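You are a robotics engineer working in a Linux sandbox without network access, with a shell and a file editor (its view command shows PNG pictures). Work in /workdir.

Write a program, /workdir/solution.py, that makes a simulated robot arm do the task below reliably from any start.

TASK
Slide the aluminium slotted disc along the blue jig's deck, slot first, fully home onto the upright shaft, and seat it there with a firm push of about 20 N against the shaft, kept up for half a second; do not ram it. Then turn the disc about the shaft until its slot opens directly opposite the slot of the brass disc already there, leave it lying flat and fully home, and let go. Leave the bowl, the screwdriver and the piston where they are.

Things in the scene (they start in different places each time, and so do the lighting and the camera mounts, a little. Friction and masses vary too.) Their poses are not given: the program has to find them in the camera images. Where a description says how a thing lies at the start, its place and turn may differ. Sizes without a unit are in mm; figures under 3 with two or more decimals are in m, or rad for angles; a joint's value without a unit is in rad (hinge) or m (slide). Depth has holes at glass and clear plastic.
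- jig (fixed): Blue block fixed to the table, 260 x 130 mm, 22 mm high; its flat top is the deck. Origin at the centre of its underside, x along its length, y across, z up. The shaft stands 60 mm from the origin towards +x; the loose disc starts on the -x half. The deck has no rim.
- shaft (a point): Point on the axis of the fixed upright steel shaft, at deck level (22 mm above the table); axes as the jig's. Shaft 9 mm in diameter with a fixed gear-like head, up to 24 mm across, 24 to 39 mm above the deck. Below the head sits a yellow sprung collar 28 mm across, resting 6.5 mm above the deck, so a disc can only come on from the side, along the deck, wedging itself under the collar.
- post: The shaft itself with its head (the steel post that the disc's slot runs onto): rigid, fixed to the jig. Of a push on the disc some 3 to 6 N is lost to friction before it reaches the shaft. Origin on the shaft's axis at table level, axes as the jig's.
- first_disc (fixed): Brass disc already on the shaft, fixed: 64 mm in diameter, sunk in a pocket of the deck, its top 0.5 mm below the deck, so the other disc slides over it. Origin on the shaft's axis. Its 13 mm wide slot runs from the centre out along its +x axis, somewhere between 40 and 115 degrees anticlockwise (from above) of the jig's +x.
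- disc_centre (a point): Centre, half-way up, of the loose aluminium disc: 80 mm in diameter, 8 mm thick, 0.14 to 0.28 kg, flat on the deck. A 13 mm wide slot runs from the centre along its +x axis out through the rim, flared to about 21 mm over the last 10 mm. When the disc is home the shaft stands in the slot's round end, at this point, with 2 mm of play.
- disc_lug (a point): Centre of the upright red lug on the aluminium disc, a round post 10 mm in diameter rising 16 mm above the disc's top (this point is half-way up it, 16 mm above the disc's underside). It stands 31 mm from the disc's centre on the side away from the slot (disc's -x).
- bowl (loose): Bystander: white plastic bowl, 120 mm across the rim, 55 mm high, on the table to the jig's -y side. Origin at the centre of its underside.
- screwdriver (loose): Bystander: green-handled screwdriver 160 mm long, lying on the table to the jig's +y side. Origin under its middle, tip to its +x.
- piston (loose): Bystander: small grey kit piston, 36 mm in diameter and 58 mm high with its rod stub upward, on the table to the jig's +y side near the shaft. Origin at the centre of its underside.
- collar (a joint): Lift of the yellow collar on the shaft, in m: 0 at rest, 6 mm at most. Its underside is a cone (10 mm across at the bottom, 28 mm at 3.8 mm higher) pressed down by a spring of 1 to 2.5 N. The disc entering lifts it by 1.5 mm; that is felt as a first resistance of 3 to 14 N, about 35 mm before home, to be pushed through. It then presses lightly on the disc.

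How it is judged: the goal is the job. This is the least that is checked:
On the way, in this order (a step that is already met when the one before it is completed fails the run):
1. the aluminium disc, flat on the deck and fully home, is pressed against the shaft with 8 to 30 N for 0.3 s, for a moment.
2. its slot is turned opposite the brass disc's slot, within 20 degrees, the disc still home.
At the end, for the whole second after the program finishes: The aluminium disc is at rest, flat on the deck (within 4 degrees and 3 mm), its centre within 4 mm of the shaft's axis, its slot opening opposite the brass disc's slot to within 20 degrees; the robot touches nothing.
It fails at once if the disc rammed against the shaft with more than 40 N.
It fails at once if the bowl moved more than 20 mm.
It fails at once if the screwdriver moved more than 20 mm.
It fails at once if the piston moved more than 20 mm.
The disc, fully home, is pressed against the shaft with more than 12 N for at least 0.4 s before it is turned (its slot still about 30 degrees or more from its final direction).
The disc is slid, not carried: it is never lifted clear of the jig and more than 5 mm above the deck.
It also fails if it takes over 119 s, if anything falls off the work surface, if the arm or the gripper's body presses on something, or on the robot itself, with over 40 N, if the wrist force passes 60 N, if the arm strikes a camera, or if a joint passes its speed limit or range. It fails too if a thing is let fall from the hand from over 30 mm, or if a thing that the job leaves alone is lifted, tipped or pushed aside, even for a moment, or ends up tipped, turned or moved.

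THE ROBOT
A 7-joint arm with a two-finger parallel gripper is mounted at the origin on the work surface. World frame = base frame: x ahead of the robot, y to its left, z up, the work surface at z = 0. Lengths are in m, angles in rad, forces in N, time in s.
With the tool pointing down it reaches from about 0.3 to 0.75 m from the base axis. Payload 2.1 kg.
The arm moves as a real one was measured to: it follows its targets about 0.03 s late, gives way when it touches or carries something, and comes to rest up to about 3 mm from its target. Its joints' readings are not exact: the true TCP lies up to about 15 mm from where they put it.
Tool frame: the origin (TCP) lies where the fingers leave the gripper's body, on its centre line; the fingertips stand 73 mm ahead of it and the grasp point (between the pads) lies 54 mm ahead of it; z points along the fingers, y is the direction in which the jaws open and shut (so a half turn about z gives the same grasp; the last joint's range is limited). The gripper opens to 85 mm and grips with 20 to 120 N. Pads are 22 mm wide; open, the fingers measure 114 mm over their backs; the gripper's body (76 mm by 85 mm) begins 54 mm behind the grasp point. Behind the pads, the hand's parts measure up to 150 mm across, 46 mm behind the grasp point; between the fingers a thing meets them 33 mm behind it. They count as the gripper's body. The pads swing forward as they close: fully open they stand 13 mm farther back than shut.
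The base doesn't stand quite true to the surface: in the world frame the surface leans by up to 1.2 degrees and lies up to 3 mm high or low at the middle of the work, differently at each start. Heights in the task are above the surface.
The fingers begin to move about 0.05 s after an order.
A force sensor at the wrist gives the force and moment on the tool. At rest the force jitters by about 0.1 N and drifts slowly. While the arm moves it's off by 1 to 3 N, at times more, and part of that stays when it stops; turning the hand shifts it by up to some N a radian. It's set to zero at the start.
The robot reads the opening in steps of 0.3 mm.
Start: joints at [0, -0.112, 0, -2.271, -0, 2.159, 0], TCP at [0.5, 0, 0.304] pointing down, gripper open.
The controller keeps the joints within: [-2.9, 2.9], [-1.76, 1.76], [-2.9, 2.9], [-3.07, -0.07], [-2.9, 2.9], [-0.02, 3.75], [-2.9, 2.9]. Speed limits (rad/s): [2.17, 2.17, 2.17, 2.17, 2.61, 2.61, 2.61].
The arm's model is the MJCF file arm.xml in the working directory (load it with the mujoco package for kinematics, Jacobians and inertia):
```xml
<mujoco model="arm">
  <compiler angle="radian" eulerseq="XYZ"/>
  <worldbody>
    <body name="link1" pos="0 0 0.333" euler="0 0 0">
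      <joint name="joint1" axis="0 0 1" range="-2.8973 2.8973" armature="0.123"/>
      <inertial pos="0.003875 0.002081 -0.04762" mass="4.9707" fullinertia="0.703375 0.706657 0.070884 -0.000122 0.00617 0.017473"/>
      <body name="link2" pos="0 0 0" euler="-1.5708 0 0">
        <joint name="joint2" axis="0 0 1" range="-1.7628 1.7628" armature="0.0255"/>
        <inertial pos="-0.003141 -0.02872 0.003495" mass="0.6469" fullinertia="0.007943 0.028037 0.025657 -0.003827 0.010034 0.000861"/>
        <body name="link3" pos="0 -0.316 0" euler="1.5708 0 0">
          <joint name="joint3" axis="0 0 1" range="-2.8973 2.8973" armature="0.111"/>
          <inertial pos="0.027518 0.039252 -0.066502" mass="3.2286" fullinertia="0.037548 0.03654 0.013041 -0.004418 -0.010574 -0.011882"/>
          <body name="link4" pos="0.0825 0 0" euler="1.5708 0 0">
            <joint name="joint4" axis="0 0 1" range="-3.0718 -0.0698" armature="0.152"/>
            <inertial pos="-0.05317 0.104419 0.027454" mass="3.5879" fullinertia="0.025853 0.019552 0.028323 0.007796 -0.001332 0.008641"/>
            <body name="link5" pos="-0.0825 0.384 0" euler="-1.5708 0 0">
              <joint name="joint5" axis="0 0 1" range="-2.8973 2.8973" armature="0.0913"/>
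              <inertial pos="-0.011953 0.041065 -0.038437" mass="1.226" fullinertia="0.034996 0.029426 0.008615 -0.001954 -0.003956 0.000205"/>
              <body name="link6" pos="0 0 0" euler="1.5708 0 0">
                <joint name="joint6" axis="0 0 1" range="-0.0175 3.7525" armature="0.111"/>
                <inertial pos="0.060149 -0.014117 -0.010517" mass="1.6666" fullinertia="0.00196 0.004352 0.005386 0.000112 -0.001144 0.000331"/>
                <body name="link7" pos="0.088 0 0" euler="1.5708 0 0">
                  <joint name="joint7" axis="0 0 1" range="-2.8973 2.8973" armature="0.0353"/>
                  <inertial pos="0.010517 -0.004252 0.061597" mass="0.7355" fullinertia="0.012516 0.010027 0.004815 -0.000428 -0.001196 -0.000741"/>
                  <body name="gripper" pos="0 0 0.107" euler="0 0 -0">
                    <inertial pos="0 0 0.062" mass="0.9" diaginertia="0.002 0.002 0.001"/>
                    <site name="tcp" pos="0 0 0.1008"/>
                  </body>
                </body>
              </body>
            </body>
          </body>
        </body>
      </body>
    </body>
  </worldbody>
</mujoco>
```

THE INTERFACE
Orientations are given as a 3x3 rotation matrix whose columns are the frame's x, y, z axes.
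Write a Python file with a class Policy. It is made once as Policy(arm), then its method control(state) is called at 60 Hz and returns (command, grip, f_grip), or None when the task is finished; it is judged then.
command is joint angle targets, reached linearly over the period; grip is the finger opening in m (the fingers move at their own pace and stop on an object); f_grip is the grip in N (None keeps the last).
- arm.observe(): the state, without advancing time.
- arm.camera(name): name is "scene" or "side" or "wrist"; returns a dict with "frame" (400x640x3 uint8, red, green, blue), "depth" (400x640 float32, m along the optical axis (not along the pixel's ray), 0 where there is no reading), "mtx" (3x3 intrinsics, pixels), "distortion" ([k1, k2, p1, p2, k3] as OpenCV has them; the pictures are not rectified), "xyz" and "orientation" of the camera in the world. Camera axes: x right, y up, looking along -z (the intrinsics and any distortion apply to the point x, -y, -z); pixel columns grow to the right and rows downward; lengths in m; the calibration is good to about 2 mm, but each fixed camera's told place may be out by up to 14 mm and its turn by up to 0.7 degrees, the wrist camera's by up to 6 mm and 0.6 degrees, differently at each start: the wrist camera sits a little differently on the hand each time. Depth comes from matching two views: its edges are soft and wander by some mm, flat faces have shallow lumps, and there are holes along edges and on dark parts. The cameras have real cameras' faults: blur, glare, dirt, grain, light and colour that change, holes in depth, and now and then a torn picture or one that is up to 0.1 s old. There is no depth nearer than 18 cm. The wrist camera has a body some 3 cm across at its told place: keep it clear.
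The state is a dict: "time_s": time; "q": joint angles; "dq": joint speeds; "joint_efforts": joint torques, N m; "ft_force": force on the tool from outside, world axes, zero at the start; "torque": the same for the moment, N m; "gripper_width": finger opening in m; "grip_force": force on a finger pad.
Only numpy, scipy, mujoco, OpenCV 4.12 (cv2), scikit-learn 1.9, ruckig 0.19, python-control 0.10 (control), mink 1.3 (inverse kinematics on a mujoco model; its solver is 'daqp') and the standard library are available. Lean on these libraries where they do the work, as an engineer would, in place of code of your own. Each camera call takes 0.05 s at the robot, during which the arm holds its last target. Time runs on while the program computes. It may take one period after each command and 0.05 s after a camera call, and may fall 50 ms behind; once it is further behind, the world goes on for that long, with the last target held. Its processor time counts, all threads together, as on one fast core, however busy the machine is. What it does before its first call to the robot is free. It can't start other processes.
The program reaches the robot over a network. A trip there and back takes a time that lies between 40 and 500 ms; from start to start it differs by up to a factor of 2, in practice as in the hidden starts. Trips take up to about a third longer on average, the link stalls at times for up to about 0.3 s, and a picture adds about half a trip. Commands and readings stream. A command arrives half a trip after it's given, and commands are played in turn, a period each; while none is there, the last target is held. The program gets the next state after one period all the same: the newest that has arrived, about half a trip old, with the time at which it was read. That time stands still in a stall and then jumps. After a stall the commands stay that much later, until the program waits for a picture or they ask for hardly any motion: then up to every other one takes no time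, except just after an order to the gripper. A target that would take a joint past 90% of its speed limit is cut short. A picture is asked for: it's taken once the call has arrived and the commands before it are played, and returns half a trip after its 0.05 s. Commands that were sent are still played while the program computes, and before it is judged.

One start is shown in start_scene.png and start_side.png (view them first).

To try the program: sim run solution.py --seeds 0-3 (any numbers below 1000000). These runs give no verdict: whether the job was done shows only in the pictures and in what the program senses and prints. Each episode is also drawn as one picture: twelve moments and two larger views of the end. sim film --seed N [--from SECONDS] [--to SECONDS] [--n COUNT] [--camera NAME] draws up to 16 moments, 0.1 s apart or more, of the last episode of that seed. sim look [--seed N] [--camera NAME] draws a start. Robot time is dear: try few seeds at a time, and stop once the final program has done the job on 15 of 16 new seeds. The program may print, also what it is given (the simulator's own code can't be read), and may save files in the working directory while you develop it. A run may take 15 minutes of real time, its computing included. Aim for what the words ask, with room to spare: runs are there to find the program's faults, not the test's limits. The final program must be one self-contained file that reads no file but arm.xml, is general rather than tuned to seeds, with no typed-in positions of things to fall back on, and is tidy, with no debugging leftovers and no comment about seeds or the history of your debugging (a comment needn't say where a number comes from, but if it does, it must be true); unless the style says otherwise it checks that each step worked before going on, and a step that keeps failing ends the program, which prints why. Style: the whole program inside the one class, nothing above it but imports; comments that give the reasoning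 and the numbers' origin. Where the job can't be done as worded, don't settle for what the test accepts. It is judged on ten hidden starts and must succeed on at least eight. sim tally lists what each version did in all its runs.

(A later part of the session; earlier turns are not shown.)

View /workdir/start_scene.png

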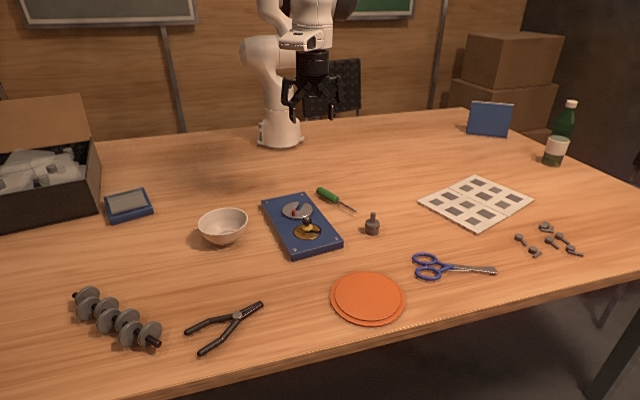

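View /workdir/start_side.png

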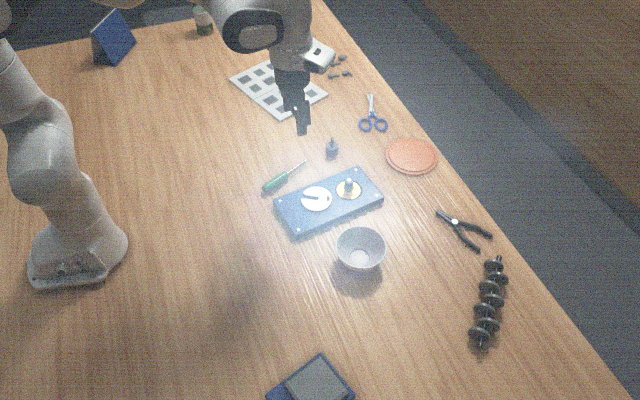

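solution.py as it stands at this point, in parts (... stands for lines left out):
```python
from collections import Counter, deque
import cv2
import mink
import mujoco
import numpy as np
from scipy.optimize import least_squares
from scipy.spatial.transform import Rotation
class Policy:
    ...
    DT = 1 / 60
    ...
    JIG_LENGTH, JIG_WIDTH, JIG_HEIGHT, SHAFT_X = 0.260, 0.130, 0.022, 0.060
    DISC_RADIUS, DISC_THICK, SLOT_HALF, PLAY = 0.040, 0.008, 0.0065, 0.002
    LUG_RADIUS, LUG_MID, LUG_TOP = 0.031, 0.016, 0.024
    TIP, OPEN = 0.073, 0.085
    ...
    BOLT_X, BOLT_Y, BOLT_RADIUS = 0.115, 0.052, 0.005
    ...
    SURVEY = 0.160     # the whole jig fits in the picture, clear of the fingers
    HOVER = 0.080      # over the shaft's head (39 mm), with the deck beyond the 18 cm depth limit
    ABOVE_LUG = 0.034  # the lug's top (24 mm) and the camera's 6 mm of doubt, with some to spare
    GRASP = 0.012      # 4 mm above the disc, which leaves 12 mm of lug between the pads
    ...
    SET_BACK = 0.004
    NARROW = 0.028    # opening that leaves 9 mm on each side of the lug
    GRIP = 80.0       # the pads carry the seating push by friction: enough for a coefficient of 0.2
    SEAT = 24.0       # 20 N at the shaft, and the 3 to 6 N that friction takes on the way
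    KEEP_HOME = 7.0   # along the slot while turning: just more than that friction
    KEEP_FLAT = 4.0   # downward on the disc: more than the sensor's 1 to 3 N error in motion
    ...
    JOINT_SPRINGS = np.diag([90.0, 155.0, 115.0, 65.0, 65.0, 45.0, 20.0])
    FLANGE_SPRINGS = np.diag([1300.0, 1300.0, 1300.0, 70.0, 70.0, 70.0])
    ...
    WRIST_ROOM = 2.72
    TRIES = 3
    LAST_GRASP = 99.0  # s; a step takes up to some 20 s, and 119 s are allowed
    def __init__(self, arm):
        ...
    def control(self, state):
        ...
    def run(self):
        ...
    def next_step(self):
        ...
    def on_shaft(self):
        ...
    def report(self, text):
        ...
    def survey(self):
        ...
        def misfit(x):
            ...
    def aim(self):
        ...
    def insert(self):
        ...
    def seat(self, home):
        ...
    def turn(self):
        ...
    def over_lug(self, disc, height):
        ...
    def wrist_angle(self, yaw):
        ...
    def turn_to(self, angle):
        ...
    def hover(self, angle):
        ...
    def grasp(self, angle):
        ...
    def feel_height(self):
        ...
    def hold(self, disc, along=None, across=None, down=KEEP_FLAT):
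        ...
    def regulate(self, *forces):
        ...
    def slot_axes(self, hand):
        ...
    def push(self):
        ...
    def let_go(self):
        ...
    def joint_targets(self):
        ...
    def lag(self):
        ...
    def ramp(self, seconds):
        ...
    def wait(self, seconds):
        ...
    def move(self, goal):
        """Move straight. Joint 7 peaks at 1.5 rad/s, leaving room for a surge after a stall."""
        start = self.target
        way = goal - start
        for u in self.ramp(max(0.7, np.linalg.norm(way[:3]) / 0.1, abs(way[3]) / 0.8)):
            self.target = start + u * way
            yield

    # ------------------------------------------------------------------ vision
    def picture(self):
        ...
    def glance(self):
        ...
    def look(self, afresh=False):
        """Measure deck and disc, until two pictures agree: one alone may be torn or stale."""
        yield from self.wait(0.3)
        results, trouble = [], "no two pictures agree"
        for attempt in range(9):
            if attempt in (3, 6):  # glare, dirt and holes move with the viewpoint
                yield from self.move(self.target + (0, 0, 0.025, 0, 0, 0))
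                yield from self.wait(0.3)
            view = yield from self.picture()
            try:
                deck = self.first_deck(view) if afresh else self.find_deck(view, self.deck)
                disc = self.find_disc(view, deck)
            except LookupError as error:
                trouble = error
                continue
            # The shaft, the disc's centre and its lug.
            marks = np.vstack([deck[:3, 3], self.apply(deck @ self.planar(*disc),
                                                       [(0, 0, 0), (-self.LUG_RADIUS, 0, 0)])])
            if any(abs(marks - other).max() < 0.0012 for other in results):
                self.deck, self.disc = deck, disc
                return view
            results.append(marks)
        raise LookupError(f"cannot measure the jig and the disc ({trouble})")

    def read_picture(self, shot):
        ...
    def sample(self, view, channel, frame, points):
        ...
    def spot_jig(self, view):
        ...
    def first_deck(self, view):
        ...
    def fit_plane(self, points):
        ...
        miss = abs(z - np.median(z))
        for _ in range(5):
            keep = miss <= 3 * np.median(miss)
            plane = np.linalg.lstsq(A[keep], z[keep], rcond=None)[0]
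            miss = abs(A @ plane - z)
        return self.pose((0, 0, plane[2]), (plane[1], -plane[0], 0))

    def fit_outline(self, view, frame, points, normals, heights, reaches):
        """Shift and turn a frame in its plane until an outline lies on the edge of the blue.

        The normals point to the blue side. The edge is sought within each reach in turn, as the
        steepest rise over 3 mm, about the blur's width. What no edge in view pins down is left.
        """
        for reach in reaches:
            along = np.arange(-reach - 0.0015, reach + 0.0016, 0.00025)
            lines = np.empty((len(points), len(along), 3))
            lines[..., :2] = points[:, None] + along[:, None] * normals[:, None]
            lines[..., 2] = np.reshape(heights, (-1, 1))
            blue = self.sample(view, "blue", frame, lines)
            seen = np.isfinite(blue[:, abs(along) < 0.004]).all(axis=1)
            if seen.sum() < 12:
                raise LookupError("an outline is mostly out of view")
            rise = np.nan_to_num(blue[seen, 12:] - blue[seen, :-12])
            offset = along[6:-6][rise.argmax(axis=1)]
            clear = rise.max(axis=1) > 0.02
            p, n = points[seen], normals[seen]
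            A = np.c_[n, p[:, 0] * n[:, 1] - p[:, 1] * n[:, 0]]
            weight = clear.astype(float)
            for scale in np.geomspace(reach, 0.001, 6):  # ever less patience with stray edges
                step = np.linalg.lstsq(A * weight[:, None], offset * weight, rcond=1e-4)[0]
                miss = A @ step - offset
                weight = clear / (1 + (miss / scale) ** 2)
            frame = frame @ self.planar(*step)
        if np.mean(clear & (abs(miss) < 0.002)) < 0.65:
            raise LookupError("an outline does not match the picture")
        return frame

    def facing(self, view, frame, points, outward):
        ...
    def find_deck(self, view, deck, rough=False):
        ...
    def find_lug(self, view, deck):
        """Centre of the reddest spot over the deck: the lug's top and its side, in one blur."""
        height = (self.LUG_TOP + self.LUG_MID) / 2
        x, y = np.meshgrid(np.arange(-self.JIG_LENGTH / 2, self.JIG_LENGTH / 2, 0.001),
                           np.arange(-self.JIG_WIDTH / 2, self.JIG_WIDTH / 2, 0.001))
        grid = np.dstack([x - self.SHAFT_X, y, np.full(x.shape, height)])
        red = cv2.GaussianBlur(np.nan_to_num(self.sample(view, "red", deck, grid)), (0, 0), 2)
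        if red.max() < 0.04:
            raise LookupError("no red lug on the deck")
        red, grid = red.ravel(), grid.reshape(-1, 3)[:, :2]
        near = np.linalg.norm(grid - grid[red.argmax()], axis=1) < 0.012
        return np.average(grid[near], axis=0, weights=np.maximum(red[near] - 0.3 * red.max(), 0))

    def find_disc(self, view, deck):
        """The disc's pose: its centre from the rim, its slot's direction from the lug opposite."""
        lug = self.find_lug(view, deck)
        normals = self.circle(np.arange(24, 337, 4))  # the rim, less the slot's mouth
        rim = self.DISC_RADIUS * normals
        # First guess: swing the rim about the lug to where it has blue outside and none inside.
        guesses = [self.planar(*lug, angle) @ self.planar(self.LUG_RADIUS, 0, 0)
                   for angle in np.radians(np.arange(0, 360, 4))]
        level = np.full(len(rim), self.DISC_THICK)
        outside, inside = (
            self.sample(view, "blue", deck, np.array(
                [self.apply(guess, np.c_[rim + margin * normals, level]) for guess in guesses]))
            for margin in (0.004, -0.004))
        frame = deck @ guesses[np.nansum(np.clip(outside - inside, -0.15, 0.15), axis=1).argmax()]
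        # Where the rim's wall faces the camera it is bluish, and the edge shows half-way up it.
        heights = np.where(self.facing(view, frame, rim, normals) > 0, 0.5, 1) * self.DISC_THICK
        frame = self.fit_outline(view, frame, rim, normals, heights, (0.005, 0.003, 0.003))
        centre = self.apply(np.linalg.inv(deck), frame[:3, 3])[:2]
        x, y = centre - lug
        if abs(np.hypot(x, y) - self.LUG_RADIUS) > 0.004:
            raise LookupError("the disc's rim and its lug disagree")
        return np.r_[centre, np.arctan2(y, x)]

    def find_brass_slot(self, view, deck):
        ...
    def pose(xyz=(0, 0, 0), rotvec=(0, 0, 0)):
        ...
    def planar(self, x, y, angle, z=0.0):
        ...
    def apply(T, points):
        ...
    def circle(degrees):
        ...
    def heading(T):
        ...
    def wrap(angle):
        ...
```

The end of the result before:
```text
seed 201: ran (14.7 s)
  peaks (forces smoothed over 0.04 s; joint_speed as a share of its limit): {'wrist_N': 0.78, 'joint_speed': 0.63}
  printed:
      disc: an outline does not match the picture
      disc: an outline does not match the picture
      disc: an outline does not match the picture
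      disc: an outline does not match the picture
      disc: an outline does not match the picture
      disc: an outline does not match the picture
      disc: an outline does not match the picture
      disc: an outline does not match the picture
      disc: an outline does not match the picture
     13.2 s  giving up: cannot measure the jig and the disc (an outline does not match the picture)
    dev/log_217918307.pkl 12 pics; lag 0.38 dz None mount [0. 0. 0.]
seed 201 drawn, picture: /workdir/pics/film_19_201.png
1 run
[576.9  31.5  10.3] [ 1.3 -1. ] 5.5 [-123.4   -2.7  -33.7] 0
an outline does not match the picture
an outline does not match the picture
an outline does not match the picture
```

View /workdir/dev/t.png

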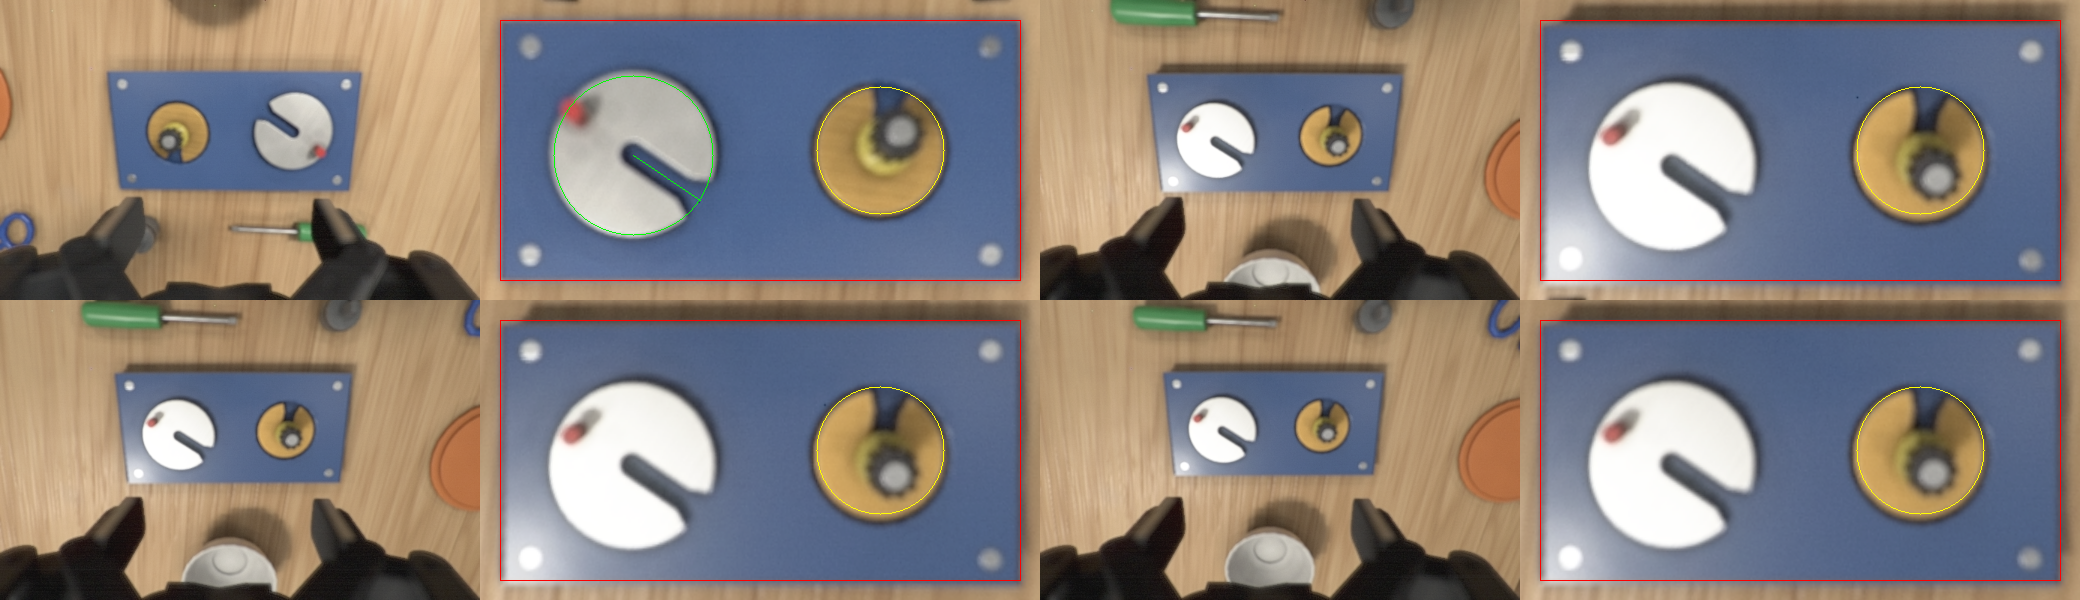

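```bash
cd /workdir && python - <<'E'
s=open('solution.py').read()
def rep(a,b):
    global s
    assert s.count(a)==1,(s.count(a),a)
    s=s.replace(a,b)
rep('''        steepest rise over 3 mm, about the blur's width. What no edge in view pins down is left.
''','''        steepest rise over 3 mm, about the blur's width. A bright part blurs outward over the blue,
        so the outline may also swell evenly. What no edge in view pins down is left as it was.
''')
rep("heights, reaches):","heights, reaches, swell=False):")
rep("p[:, 1] * n[:, 0]]\n","p[:, 1] * n[:, 0], np.full(len(p), swell)]\n")
rep("            frame = frame @ self.planar(*step)\n","            frame, points = frame @ self.planar(*step[:3]), points + step[3] * normals\n            self.dbg=(np.hypot(*points[0])*1e3,np.mean(clear & (abs(miss) < 0.002))*100,np.median(rise.max(1))*100)\n")
rep("heights, (0.005, 0.003, 0.003))","heights, (0.006, 0.004, 0.003),\n                                 swell=True)")
open('solution.py','w').write(s)
E
for f in $(ls dev/log_* | tail -n +2); do echo $f; python dev/ov.py $f; done
```

```text
dev/log_216079155.pkl
[652.9 -33.3  16.9] [ 1.4 -0.5] -33.6 [-116.4   -2.2   -8.3] [ 41.4 100.   12. ]
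[652.1 -29.8  19.5] [ 1.  -0.9] -33.3 [-117.3   -1.7   -8.1] [ 41.4 100.    9.2]
[649.4 -36.5  18.5] [ 2.  -1.2] -33.5 [-117.2   -3.3  -10.7] [ 41.2 100.   13.4]
[651.4 -35.5  17.3] [ 1.5 -0.9] -33.5 [-116.6   -2.9   -9.5] [ 40.8 100.   14.8]
[651.4 -35.8  17.4] [ 1.5 -0.8] -33.6 [-116.3    1.6    2.1] [ 40.8 100.   15. ]
[653.6 -34.6  19.9] [ 1.4 -1.1] -33.6 [1.  0.2 2.8] [ 40.8 100.   14.9]
dev/log_216545063.pkl
[622.5  63.6  14.7] [ 2.2 -0.1] 30.7 [-126.8    5.7 -109.7] [40.9 98.7 10.4]
[622.3  72.1  16.2] [ 2.4 -0.5] 30.6 [-126.5    5.4 -108.5] [41.3 91.4  5. ]
[618.   62.6  15.9] [ 2.4 -0. ] 30.7 [-126.2    5.1 -109.1] [ 41.1 100.    8.8]
[620.7  66.8  14.4] [ 2.4 -0.2] 30.6 [-126.9    4.9 -109.9] [ 40.4 100.   12.2]
[621.1  66.7  14.3] [ 2.4 -0.3] 30.6 [-130.2    3.1   -0.9] [ 40.4 100.   13.7]
[621.   65.9  16.6] [ 2.4 -0.2] 30.8 [ 2.8 -0.  -1.7] [ 40.4 100.   14. ]
[621.8  66.5  16.7] [ 2.4 -0.2] 31.0 [  -1.7   -1.5 -106.5] [ 40.4 100.   12.1]
dev/log_217029750.pkl
[589.9  49.2  18.4] [ 0.8 -1.4] -31.8 [-102.9    2.2 -171.6] [40.9 98.7  7.7]
[579.4  54.6  17.8] [ 1.8 -0.7] -31.7 [-102.9    1.4 -170.9] [ 40.9 100.   11.9]
[586.7  50.4  17.7] [ 1.2 -1. ] -31.8 [-104.1    2.2 -170.9] [ 40.9 100.    6.7]
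[585.6  49.6  16.2] [ 1.3 -0.8] -31.7 [-105.6    0.6   -0.9] [ 40.5 100.   13.8]
[585.9  52.1  18.3] [ 1.3 -1.1] -31.7 [ 2.4 -0.1  1.3] [ 40.5 100.   13. ]
[586.9  52.4  19.6] [ 1.2 -1.2] -31.7 [  -0.9   -2.  -107.1] [ 40.7 100.    9.8]
dev/log_217180181.pkl
[614.1 157.5  20.3] [ 0.9 -1.3] -18.9 [-115.3    1.6 -114.2] [ 41.  100.   11.8]
[610.6 156.2  20.6] [ 1.  -0.4] -18.9 [-115.     0.3 -113.5] [ 41.  100.   12.5]
[613.8 155.6  20.2] [ 0.9 -0.7] -18.9 [-115.3    0.6 -113.8] [ 40.6 100.   13.9]
[614.5 155.2  19.1] [ 0.9 -0.7] -19.0 [-119.4   -0.4   -0.9] [40.4 92.4  6.3]
[615.1 157.1  21.4] [ 0.9 -0.9] -18.9 [ 2.4 -0.2  2.3] [ 40.3 100.    7.3]
[614.5 157.   22.2] [ 0.9 -0.9] -18.8 [  0.6  -2.6 -75.7] [ 40.6 100.   13.4]
dev/log_217186607.pkl
[521.3 108.6  18.6] [ 2.5 -0. ] -16.9 [-107.    -4.1   78.8] [ 41.4 100.    7.5]
[529.5 107.7  19. ] [ 1.8 -0.5] -16.5 [-107.    -4.1   78.5] [ 41.1 100.   11.3]
[527.2 107.4  18.3] [ 2.2 -0.2] -17.2 [-107.2   -4.2   79.4] [ 40.9 100.    5.6]
[527.1 105.5  18.2] [ 2.2 -0.1] -17.1 [-108.9   -0.8   -1. ] [ 40.7 100.   13.8]
[527.6 108.4  20.5] [ 2.2 -0.3] -16.9 [2.1 0.  1.5] [ 40.7 100.   13.9]
[526.9 108.8  20.6] [ 2.1 -0.3] -17.0 [ 2.4 -0.   1.9] [ 41.  100.   13.5]
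[527. 110.  22.] [ 2.1 -0.4] -17.0 [  -1.1   -1.3 -135.9] [ 40.9 100.   12.6]
dev/log_217188029.pkl
[562.3 133.7  13.3] [ 1.5 -0.9] -15.3 [-132.3    2.4 -136.9] [41.4 97.5  9.6]
[567.7 140.   13.3] [ 1.5 -0.9] -15.4 [-132.1    1.8 -135.9] [ 41.  100.   12.8]
[566.1 135.3  13.7] [ 1.4 -0.8] -15.5 [-132.5    1.9 -135.8] [ 40.9 100.   13.3]
[566.6 133.9  11.8] [ 1.6 -0.7] -15.6 [-135.9    1.3    0.9] [ 40.9 100.   12.7]
[567.1 137.8  14.9] [ 1.5 -1. ] -15.4 [ 1.8 -0.2  0.9] [ 40.9 100.   13.2]
[566.5 139.1  16.3] [ 1.4 -1.1] -15.5 [  -1.4   -1.6 -132.3] [ 40.9 100.   14.2]
dev/log_217409163.pkl
[589.3  18.9  15.5] [ 0.  -0.8] 5.2 [-111.9    0.6   64.7] [ 41.2 100.   11.7]
[588.3  18.1  14.9] [ 0.6 -0.4] 5.2 [-111.7   -0.3   64.4] [41.  97.5 12.1]
[589.6  18.6  14.4] [ 0.3 -0.6] 5.2 [-111.     0.5   64.1] [ 40.9 100.   10.7]
[589.4  20.5  14.6] [ 0.3 -0.8] 5.7 [-110.6   -0.    63.6] [ 40.8 100.   10.3]
[589.6  18.5  14.4] [ 0.3 -0.7] 5.3 [-111.1    0.5   63.9] [ 40.9 100.   10.9]
[590.3  17.2  13.6] [ 0.3 -0.5] 5.1 [-112.4    0.3   -1. ] [ 40.8 100.   11.6]
[590.3  17.2  13.7] [ 0.3 -0.6] 5.1 [-110.8    5.     6.1] [ 40.8 100.   11.3]
[590.3  17.3  13.8] [ 0.3 -0.6] 5.1 [-110.7    1.2   -0.4] [ 40.8 100.   11.3]
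[591.2  18.4  16.2] [ 0.3 -0.6] 5.2 [ 2.2  0.4 -0.9] [ 40.8 100.   13.2]
[590.3  18.8  17.2] [ 0.3 -0.7] 5.0 [  -1.2   -2.3 -126.1] [ 40.6 100.   14. ]
dev/log_217918307.pkl
[576.9  31.5  10.3] [ 1.3 -1. ] 5.5 [-122.4   -3.5  -33.9] [ 41.3 100.   12.6]
[576.9  29.5  11.1] [ 0.6 -1. ] 5.4 [-122.3   -4.   -35.1] [41.7 92.4  6.7]
[576.8  29.6  10.9] [ 0.7 -0.9] 5.4 [-122.4   -4.   -34.8] [ 41.7 100.    6.9]
[576.6  30.4  10.9] [ 0.6 -0.9] 5.5 [-122.4   -4.5  -35.3] [ 41.9 100.    7. ]
```

```bash
cd /workdir && cat > dev/mar.py <<'E'
import pickle,glob,numpy as np,sys,cv2
sys.path.insert(0,'.')
from solution import Policy
P=Policy(None);rng=np.random.default_rng(0)
def glare(c):
    f=c['frame'].astype('f4');y,x=np.mgrid[:400,:640];cx,cy=rng.uniform(150,490),rng.uniform(80,320)
    f=f*rng.uniform(.6,1.5)*rng.uniform(.9,1.1,3)+rng.uniform(0,120)*np.exp(-((x-cx)**2+(y-cy)**2)/2/70**2)[...,None]
    f=cv2.GaussianBlur(f.astype('f4'),(0,0),rng.uniform(.3,1.5))+rng.normal(0,4,f.shape)
    return dict(c,frame=np.clip(f,0,255).astype('u1'))
M=[];E=[];F=[]
for f in sorted(glob.glob('dev/log_*'))[1:]:
  for c,deck,mount in pickle.load(open(f,'rb'))[0][1::2]:
    P.mount=mount;get=lambda v:P.first_deck(v) if not mount[:3,3].any() else P.find_deck(v,deck)
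    v=P.read_picture(c);D=get(v);M.append(P.dbg[1]);d=P.find_disc(v,D)
    for k in range(3):
        v=P.read_picture(glare(c))
        try: D2=get(v);d2=P.find_disc(v,D2);E.append([np.linalg.norm(D2[:3,3]-D[:3,3])*1e3,np.hypot(*(d2-d)[:2])*1e3,abs(P.wrap(d2[2]-d[2]))*57.3])
        except LookupError as e: F.append(str(e))
print('deck inliers',np.sort(M)[:8].round());print(len(E),np.percentile(E,[50,95,100],axis=0).round(1));print(F)
E
python dev/mar.py
```

```text
deck inliers [92. 95. 96. 97. 98. 98. 99. 99.]
160 [[0.1 0.2 0.2]
 [0.7 0.8 1.5]
 [1.4 1.6 4.4]]
['an outline does not match the picture', 'no red lug on the deck', 'no red lug on the deck', 'an outline does not match the picture', 'an outline does not match the picture', 'an outline does not match the picture', 'no red lug on the deck', 'an outline does not match the picture']
```

```bash
cd /workdir && python - <<'E'
import re
s=open('solution.py').read()
def rep(a,b):
    global s
    assert s.count(a)==1,(s.count(a),a)
    s=s.replace(a,b)
s=re.sub(r" +self\.dbg=.*\n","",s)
rep('''        for attempt in range(9):
            if attempt in (3, 6):  # glare, dirt and holes move with the viewpoint
                yield from self.move(self.target + (0, 0, 0.025, 0, 0, 0))
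''','''        start = self.target
        sideways = 0.04 * self.target_side()
        for attempt in range(9):
            if attempt in (3, 6):  # glare, dirt and holes move with the viewpoint
                shift = (1 if attempt == 3 else -1) * sideways
                yield from self.move(start + np.r_[shift, 0.03, 0, 0, 0])
''')
rep("0.04 * self.target_side()","0.04 * self.hand[:2, 1]")
rep("red.max() < 0.04:","red.max() < 0.025:  # a fifth or less of what the lug gives in fair light")
rep('''        steepest rise over 3 mm, about the blur's width. A bright part blurs outward over the blue,
        so the outline may also swell evenly. What no edge in view pins down is left as it was.
''','''        steepest rise over 3 mm, about the blur's width. A bright part blurs outward over the blue:
        with swell, the outline may grow evenly. What no edge in view pins down is left as it was.
''')
rep("  # a fifth or less of what the lug gives in fair light","  # low, for glare's sake: the disc's rim has to confirm the spot")
open('solution.py','w').write(s)
E
grep -n "dbg\|seed" solution.py; awk 'length>100{print FNR": "$0}' solution.py; sim run solution.py --seeds 300-303
```

```text
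seed 300: ran (62.71 s, 0.29 s of it while the program computed)
  peaks (forces smoothed over 0.04 s; joint_speed as a share of its limit): {'wrist_N': 23.84, 'joint_speed': 0.58}
  printed:
     10.7 s  the slot must end at -85.9 deg
     28.5 s  after aim: disc at (-109.9, -1.9) mm from the shaft, slot at -0.6 deg
     43.8 s  seated with 23.4 N at the wrist
     48.5 s  after insert: disc at (2.2, -0.2) mm from the shaft, slot at 2.0 deg
     61.2 s  after turn: disc at (0.3, -2.4) mm from the shaft, slot at -82.9 deg
     61.2 s  done: the disc is seated, home and opposite the brass disc's slot
seed 301: ran (65.21 s, 0.28 s of it while the program computed)
  peaks (forces smoothed over 0.04 s; joint_speed as a share of its limit): {'wrist_N': 23.87, 'joint_speed': 0.63}
  printed:
     10.0 s  the slot must end at -135.5 deg
     26.8 s  after aim: disc at (-118.0, 2.1) mm from the shaft, slot at -0.4 deg
     43.3 s  seated with 23.2 N at the wrist
     48.3 s  after insert: disc at (2.3, 0.0) mm from the shaft, slot at -2.5 deg
     63.6 s  after turn: disc at (-1.6, -2.2) mm from the shaft, slot at -134.3 deg
     63.6 s  done: the disc is seated, home and opposite the brass disc's slot
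seed 302: ran (79.36 s, 0.06 s of it while the program computed)
  peaks (forces smoothed over 0.04 s; joint_speed as a share of its limit): {'wrist_N': 24.0, 'joint_speed': 0.61}
  printed:
      9.2 s  the slot must end at -86.4 deg
     28.7 s  after aim: disc at (-112.1, 0.6) mm from the shaft, slot at 14.6 deg
     43.3 s  after aim: disc at (-110.9, -0.3) mm from the shaft, slot at -0.8 deg
     59.5 s  seated with 23.2 N at the wrist
     64.5 s  after insert: disc at (2.8, -0.3) mm from the shaft, slot at -0.9 deg
     77.8 s  after turn: disc at (0.1, -2.7) mm from the shaft, slot at -84.6 deg
     77.8 s  done: the disc is seated, home and opposite the brass disc's slot
seed 303: ran (57.76 s)
  peaks (forces smoothed over 0.04 s; joint_speed as a share of its limit): {'wrist_N': 23.9, 'joint_speed': 0.57}
  printed:
      8.3 s  the slot must end at -76.1 deg
     23.9 s  after aim: disc at (-113.9, 1.4) mm from the shaft, slot at 0.3 deg
     39.5 s  seated with 23.3 N at the wrist
     44.1 s  after insert: disc at (2.4, 0.0) mm from the shaft, slot at 0.2 deg
     56.2 s  after turn: disc at (0.7, -2.7) mm from the shaft, slot at -73.8 deg
     56.2 s  done: the disc is seated, home and opposite the brass disc's slot
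seed 300 drawn, picture: /workdir/pics/film_23_300.png
seed 301 drawn, picture: /workdir/pics/film_23_301.png
seed 302 drawn, picture: /workdir/pics/film_23_302.png
seed 303 drawn, picture: /workdir/pics/film_23_303.png
4 run
```

```bash
cd /workdir && sim run solution.py --seeds 304-309 | grep -v drawn
```

```text
seed 304: ran (71.65 s, 0.06 s of it while the program computed)
  peaks (forces smoothed over 0.04 s; joint_speed as a share of its limit): {'wrist_N': 24.18, 'joint_speed': 0.58}
  printed:
      9.1 s  the slot must end at -138.1 deg
     32.5 s  after aim: disc at (-136.2, -0.8) mm from the shaft, slot at -0.9 deg
     49.8 s  seated with 23.3 N at the wrist
     54.6 s  after insert: disc at (3.6, 0.6) mm from the shaft, slot at 2.5 deg
     70.1 s  after turn: disc at (-1.8, -1.5) mm from the shaft, slot at -137.4 deg
     70.1 s  done: the disc is seated, home and opposite the brass disc's slot
seed 305: ran (59.07 s)
  peaks (forces smoothed over 0.04 s; joint_speed as a share of its limit): {'wrist_N': 23.76, 'joint_speed': 0.57}
  printed:
      8.3 s  the slot must end at -103.2 deg
     24.3 s  after aim: disc at (-131.2, 1.2) mm from the shaft, slot at 1.4 deg
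     40.4 s  seated with 23.4 N at the wrist
     44.7 s  after insert: disc at (2.3, -0.0) mm from the shaft, slot at -0.6 deg
     57.6 s  after turn: disc at (-0.9, -2.8) mm from the shaft, slot at -101.8 deg
     57.6 s  done: the disc is seated, home and opposite the brass disc's slot
seed 306: ran (68.05 s, 0.05 s of it while the program computed)
  peaks (forces smoothed over 0.04 s; joint_speed as a share of its limit): {'wrist_N': 23.81, 'joint_speed': 0.63}
  printed:
      9.6 s  the slot must end at -136.7 deg
     29.4 s  after aim: disc at (-121.8, 2.8) mm from the shaft, slot at -0.1 deg
     46.2 s  seated with 23.2 N at the wrist
     51.1 s  after insert: disc at (2.5, 0.2) mm from the shaft, slot at -2.4 deg
     66.5 s  after turn: disc at (-1.8, -1.9) mm from the shaft, slot at -136.0 deg
     66.5 s  done: the disc is seated, home and opposite the brass disc's slot
seed 307: ran (67.42 s)
  peaks (forces smoothed over 0.04 s; joint_speed as a share of its limit): {'wrist_N': 23.85, 'joint_speed': 0.6}
  printed:
      9.9 s  the slot must end at -77.7 deg
     27.9 s  after aim: disc at (-110.3, 0.4) mm from the shaft, slot at -1.5 deg
     43.5 s  seated with 23.3 N at the wrist
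     48.2 s  after insert: disc at (2.3, -0.2) mm from the shaft, slot at -1.4 deg
     65.9 s  after turn: disc at (-0.2, -2.5) mm from the shaft, slot at -79.0 deg
     65.9 s  done: the disc is seated, home and opposite the brass disc's slot
seed 308: ran (60.74 s)
  peaks (forces smoothed over 0.04 s; joint_speed as a share of its limit): {'wrist_N': 24.02, 'joint_speed': 0.59}
  printed:
      8.3 s  the slot must end at -79.9 deg
     28.2 s  after aim: disc at (-108.3, -0.1) mm from the shaft, slot at -1.2 deg
     43.1 s  seated with 23.2 N at the wrist
     47.4 s  after insert: disc at (2.6, 0.1) mm from the shaft, slot at -0.3 deg
     59.3 s  after turn: disc at (0.8, -2.5) mm from the shaft, slot at -77.5 deg
     59.3 s  done: the disc is seated, home and opposite the brass disc's slot
seed 309: ran (66.77 s)
  peaks (forces smoothed over 0.04 s; joint_speed as a share of its limit): {'wrist_N': 24.26, 'joint_speed': 0.64}
  printed:
      8.8 s  the slot must end at -116.5 deg
     27.9 s  after aim: disc at (-89.1, 0.5) mm from the shaft, slot at 0.2 deg
     42.2 s  seated with 23.7 N at the wrist
     46.8 s  after insert: disc at (2.1, 0.2) mm from the shaft, slot at -1.2 deg
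     65.3 s  after turn: disc at (-1.4, -2.6) mm from the shaft, slot at -114.7 deg
     65.3 s  done: the disc is seated, home and opposite the brass disc's slot
6 run
```

```bash
cd /workdir && sim run solution.py --seeds 310-315 | grep -v drawn; sim tally; python - <<'E'
import cv2,glob,numpy as np
I=[]
for s in range(300,316):
    im=cv2.imread(glob.glob(f'pics/film_*_{s}.png')[0]);w=cv2.resize(im[675:,:600],(480,360));cv2.putText(w,str(s),(400,25),0,.8,(0,0,255),2);I.append(w)
cv2.imwrite('dev/t.png',np.vstack([np.hstack(I[i:i+4]) for i in range(0,16,4)]))
I=[]
for s in range(300,316):
    im=cv2.imread(glob.glob(f'pics/film_*_{s}.png')[0]);a=im[70:170,50:270];b=im[520:620,950:1170]
    I.append(cv2.resize(np.vstack([a,b]),None,fx=2,fy=2,interpolation=cv2.INTER_CUBIC))
cv2.imwrite('dev/k.png',np.vstack([np.hstack(I[i:i+4]) for i in range(0,16,4)]))
E
```

View /workdir/dev/t.png

View /workdir/dev/k.png

```text
seed 310: ran (63.43 s)
  peaks (forces smoothed over 0.04 s; joint_speed as a share of its limit): {'wrist_N': 24.04, 'joint_speed': 0.58}
  printed:
      8.5 s  the slot must end at -88.0 deg
     30.0 s  after aim: disc at (-119.2, 0.1) mm from the shaft, slot at -0.3 deg
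     45.5 s  seated with 23.4 N at the wrist
     49.8 s  after insert: disc at (2.3, -0.1) mm from the shaft, slot at -1.1 deg
     62.0 s  after turn: disc at (-0.1, -3.0) mm from the shaft, slot at -86.2 deg
     62.0 s  done: the disc is seated, home and opposite the brass disc's slot
seed 311: ran (64.13 s)
  peaks (forces smoothed over 0.04 s; joint_speed as a share of its limit): {'wrist_N': 23.99, 'joint_speed': 0.59}
  printed:
      9.1 s  the slot must end at -132.2 deg
     27.5 s  after aim: disc at (-108.9, -1.0) mm from the shaft, slot at -2.1 deg
     43.0 s  seated with 23.4 N at the wrist
     47.7 s  after insert: disc at (3.1, -0.0) mm from the shaft, slot at -0.1 deg
     62.6 s  after turn: disc at (-1.8, -2.1) mm from the shaft, slot at -131.1 deg
     62.6 s  done: the disc is seated, home and opposite the brass disc's slot
seed 312: ran (60.37 s)
  peaks (forces smoothed over 0.04 s; joint_speed as a share of its limit): {'wrist_N': 23.84, 'joint_speed': 0.64}
  printed:
      8.0 s  the slot must end at -94.7 deg
     24.3 s  after aim: disc at (-138.1, 1.3) mm from the shaft, slot at 1.1 deg
     41.0 s  seated with 23.5 N at the wrist
     45.8 s  after insert: disc at (2.2, -0.2) mm from the shaft, slot at -0.4 deg
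     58.9 s  after turn: disc at (-0.7, -3.0) mm from the shaft, slot at -93.8 deg
     58.9 s  done: the disc is seated, home and opposite the brass disc's slot
seed 313: ran (66.3 s, 0.06 s of it while the program computed)
  peaks (forces smoothed over 0.04 s; joint_speed as a share of its limit): {'wrist_N': 23.92, 'joint_speed': 0.58}
  printed:
      8.6 s  the slot must end at -88.7 deg
     31.2 s  after aim: disc at (-127.5, -1.9) mm from the shaft, slot at -1.5 deg
     47.5 s  seated with 23.4 N at the wrist
     52.1 s  after insert: disc at (2.6, -0.0) mm from the shaft, slot at 0.8 deg
     64.8 s  after turn: disc at (0.0, -2.4) mm from the shaft, slot at -87.8 deg
     64.8 s  done: the disc is seated, home and opposite the brass disc's slot
seed 314: ran (63.6 s)
  peaks (forces smoothed over 0.04 s; joint_speed as a share of its limit): {'wrist_N': 23.78, 'joint_speed': 0.57}
  printed:
      8.8 s  the slot must end at -116.8 deg
     26.9 s  after aim: disc at (-129.2, 2.3) mm from the shaft, slot at 1.4 deg
     43.3 s  seated with 23.3 N at the wrist
     48.0 s  after insert: disc at (2.1, 0.2) mm from the shaft, slot at -0.7 deg
     62.1 s  after turn: disc at (-0.8, -2.3) mm from the shaft, slot at -115.7 deg
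     62.1 s  done: the disc is seated, home and opposite the brass disc's slot
seed 315: ran (59.28 s, 0.06 s of it while the program computed)
  peaks (forces smoothed over 0.04 s; joint_speed as a share of its limit): {'wrist_N': 24.05, 'joint_speed': 0.59}
  printed:
      9.0 s  the slot must end at -84.7 deg
     25.4 s  after aim: disc at (-110.8, -0.2) mm from the shaft, slot at 0.3 deg
     40.7 s  seated with 23.3 N at the wrist
     45.3 s  after insert: disc at (2.4, 0.0) mm from the shaft, slot at 0.3 deg
     57.8 s  after turn: disc at (0.2, -2.3) mm from the shaft, slot at -84.6 deg
     57.8 s  done: the disc is seated, home and opposite the brass disc's slot
6 run
version 1, dev/probe.py: 2 runs, on seeds 0-1; peak wrist force 0 N, highest fall 0 mm, largest shift of a thing to be left alone 0 mm
version 2, dev/logged.py: 1 runs, on seeds 0; peak wrist force 7 N, highest fall 0 mm, largest shift of a thing to be left alone 0 mm
version 3, dev/logged.py: 1 runs, on seeds 0; peak wrist force 25 N, highest fall 0 mm, largest shift of a thing to be left alone 0 mm
version 4, dev/logged.py: 1 runs, on seeds 1; peak wrist force 23 N, highest fall 0 mm, largest shift of a thing to be left alone 0 mm
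version 5, dev/logged.py: 1 runs, on seeds 15; peak wrist force 24 N, highest fall 0 mm, largest shift of a thing to be left alone 0 mm
version 6, dev/logged.py: 3 runs, on seeds 5,7,13; peak wrist force 24 N, highest fall 0 mm, largest shift of a thing to be left alone 0 mm
version 7, dev/fault.py: 1 runs, on seeds 3; peak wrist force 26 N, highest fall 0 mm, largest shift of a thing to be left alone 0 mm
version 8, solution.py: 4 runs, on seeds 100-103; peak wrist force 24 N, highest fall 0 mm, largest shift of a thing to be left alone 0 mm
version 9, solution.py: 4 runs, on seeds 200-203; peak wrist force 24 N, highest fall 0 mm, largest shift of a thing to be left alone 0 mm
version 10, dev/logged.py: 1 runs, on seeds 201; peak wrist force 1 N, highest fall 0 mm, largest shift of a thing to be left alone 0 mm
version 11, solution.py as it stands: 16 runs, on seeds 300-315; peak wrist force 24 N, highest fall 0 mm, largest shift of a thing to be left alone 0 mm
```

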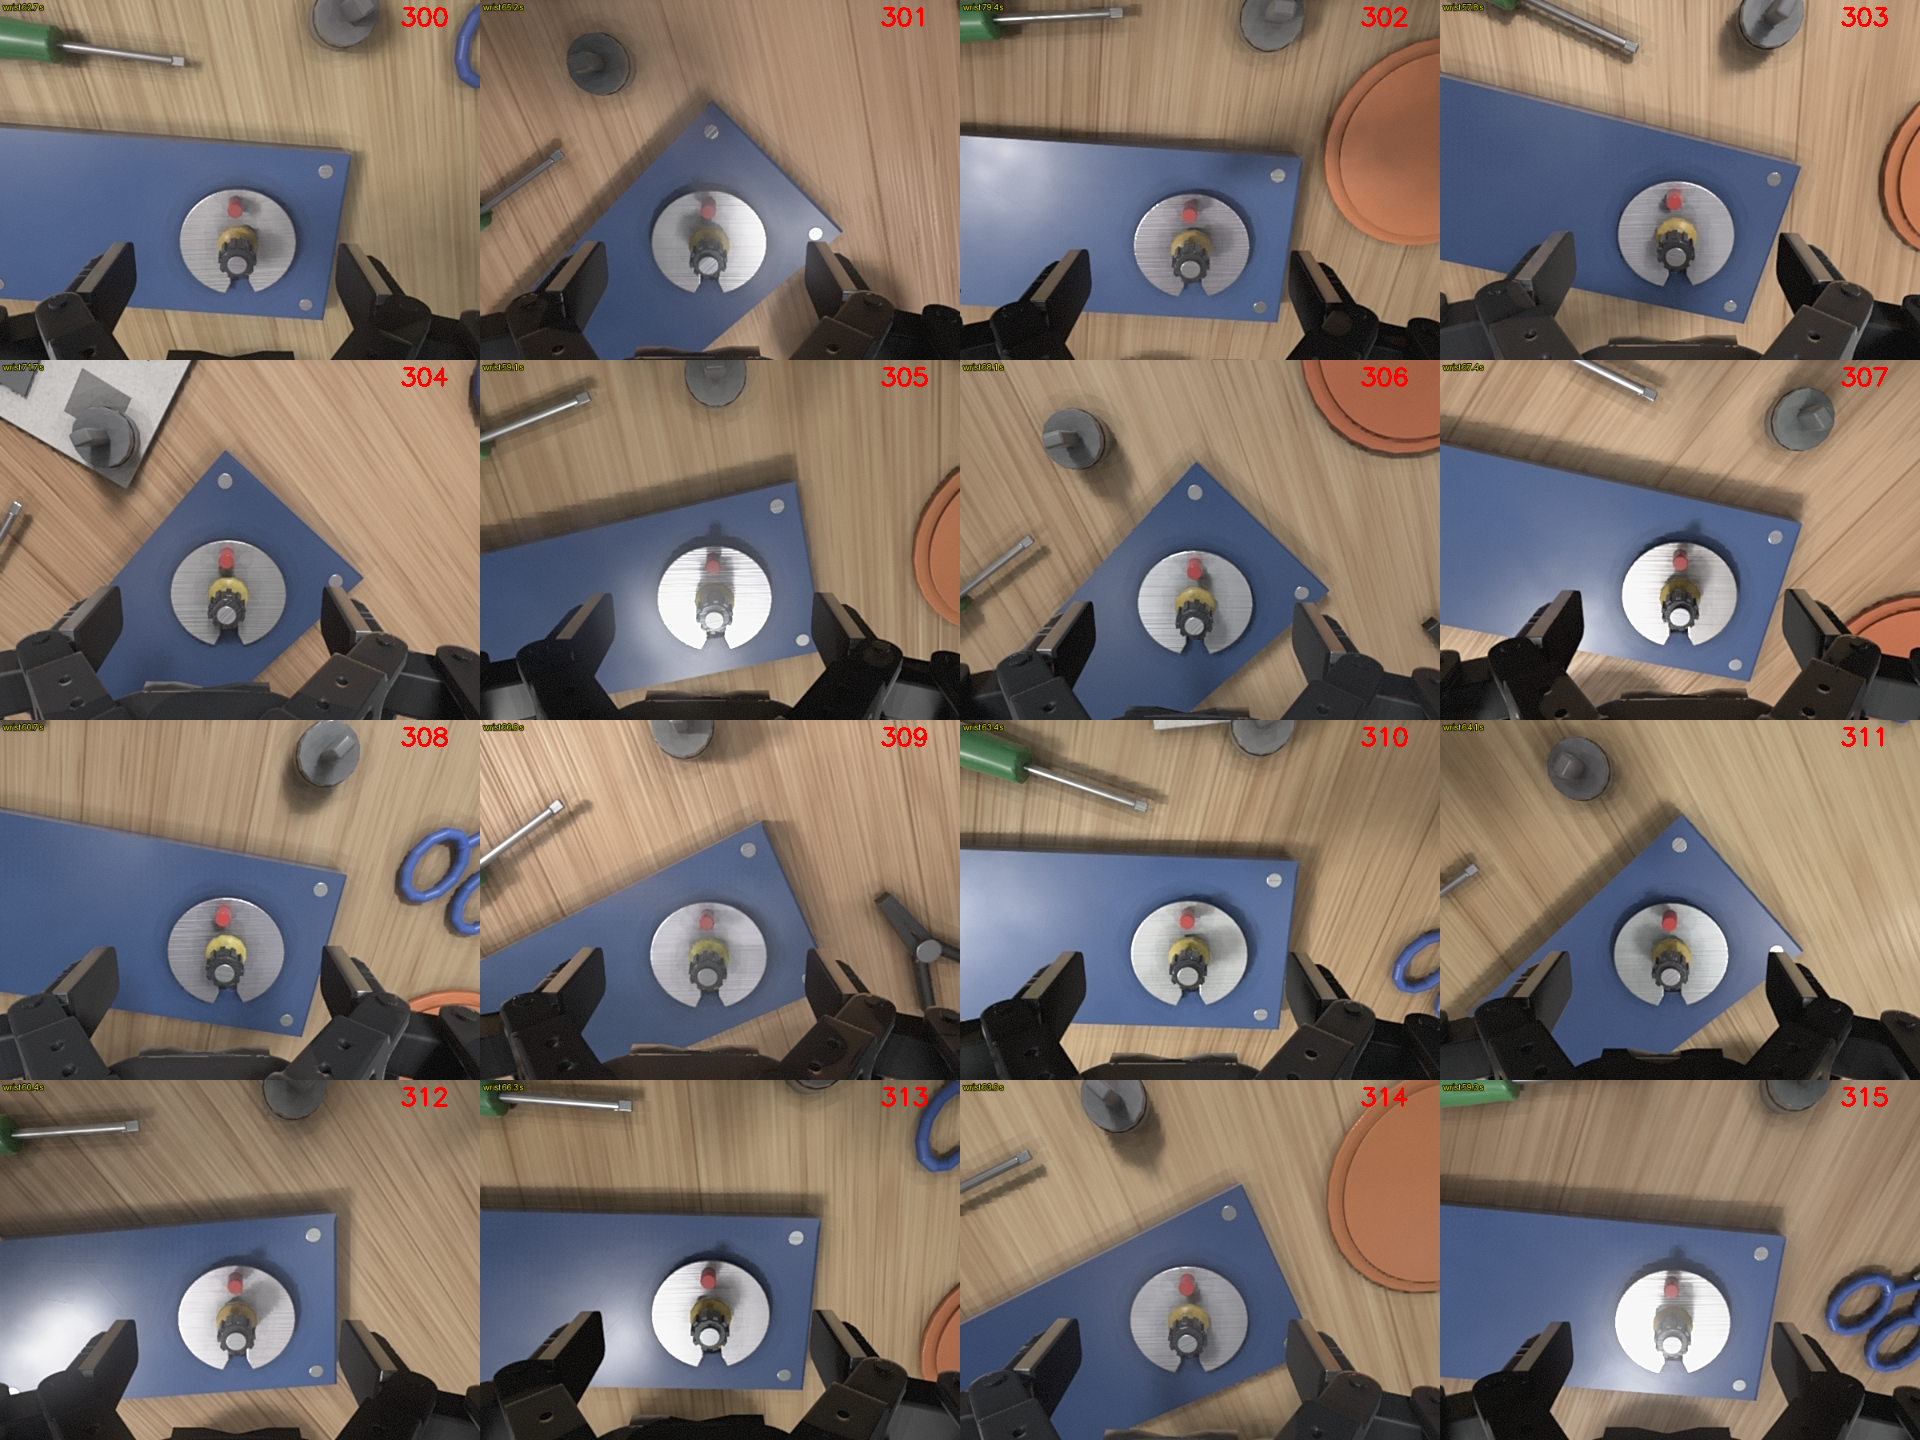

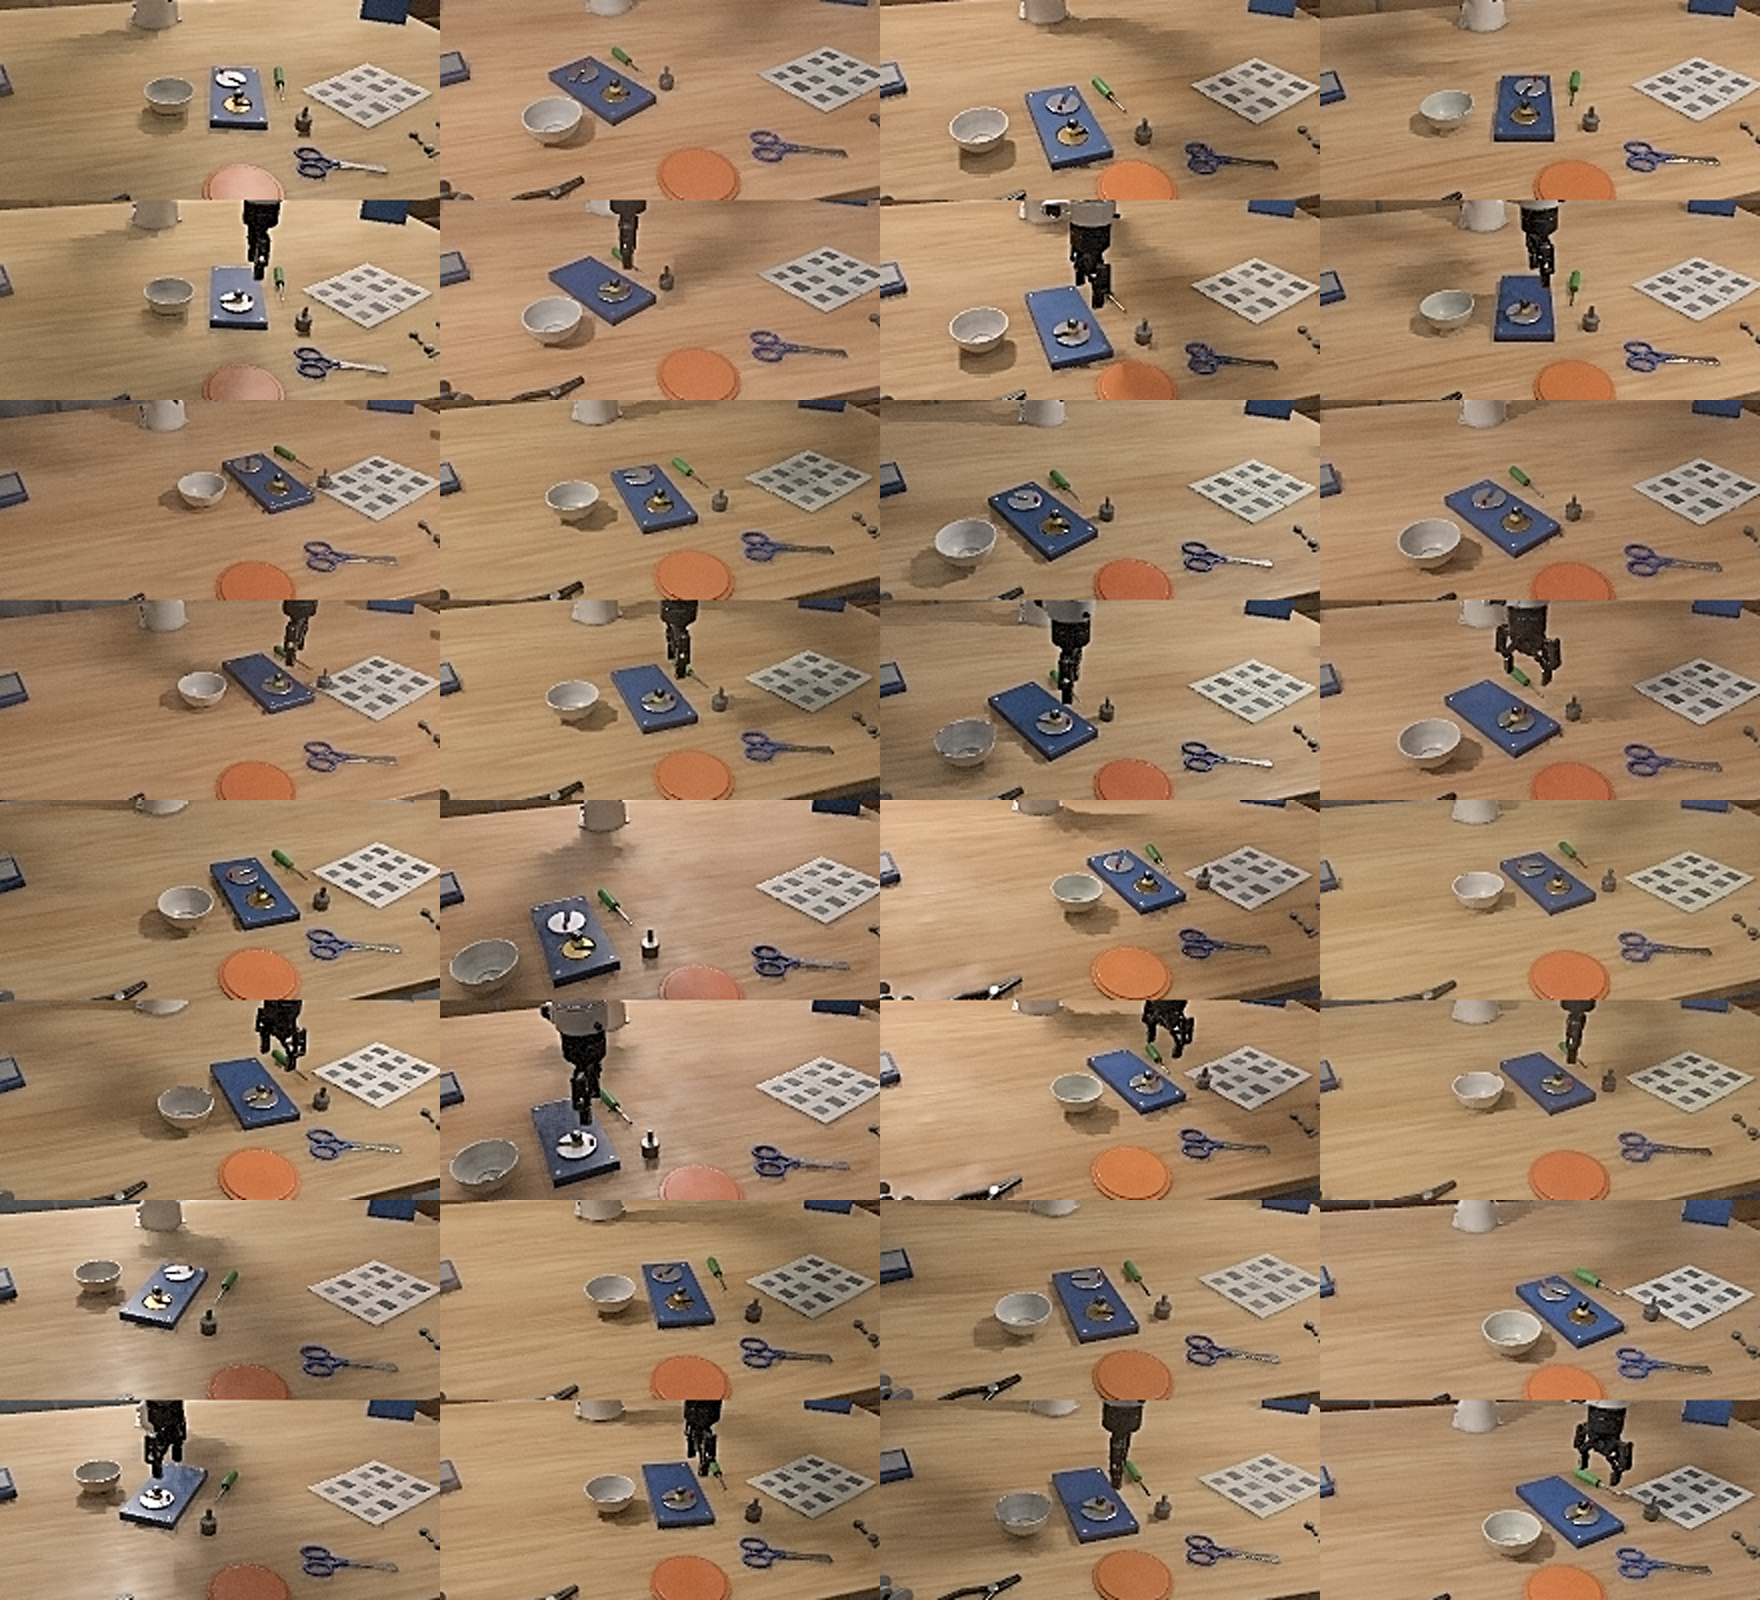

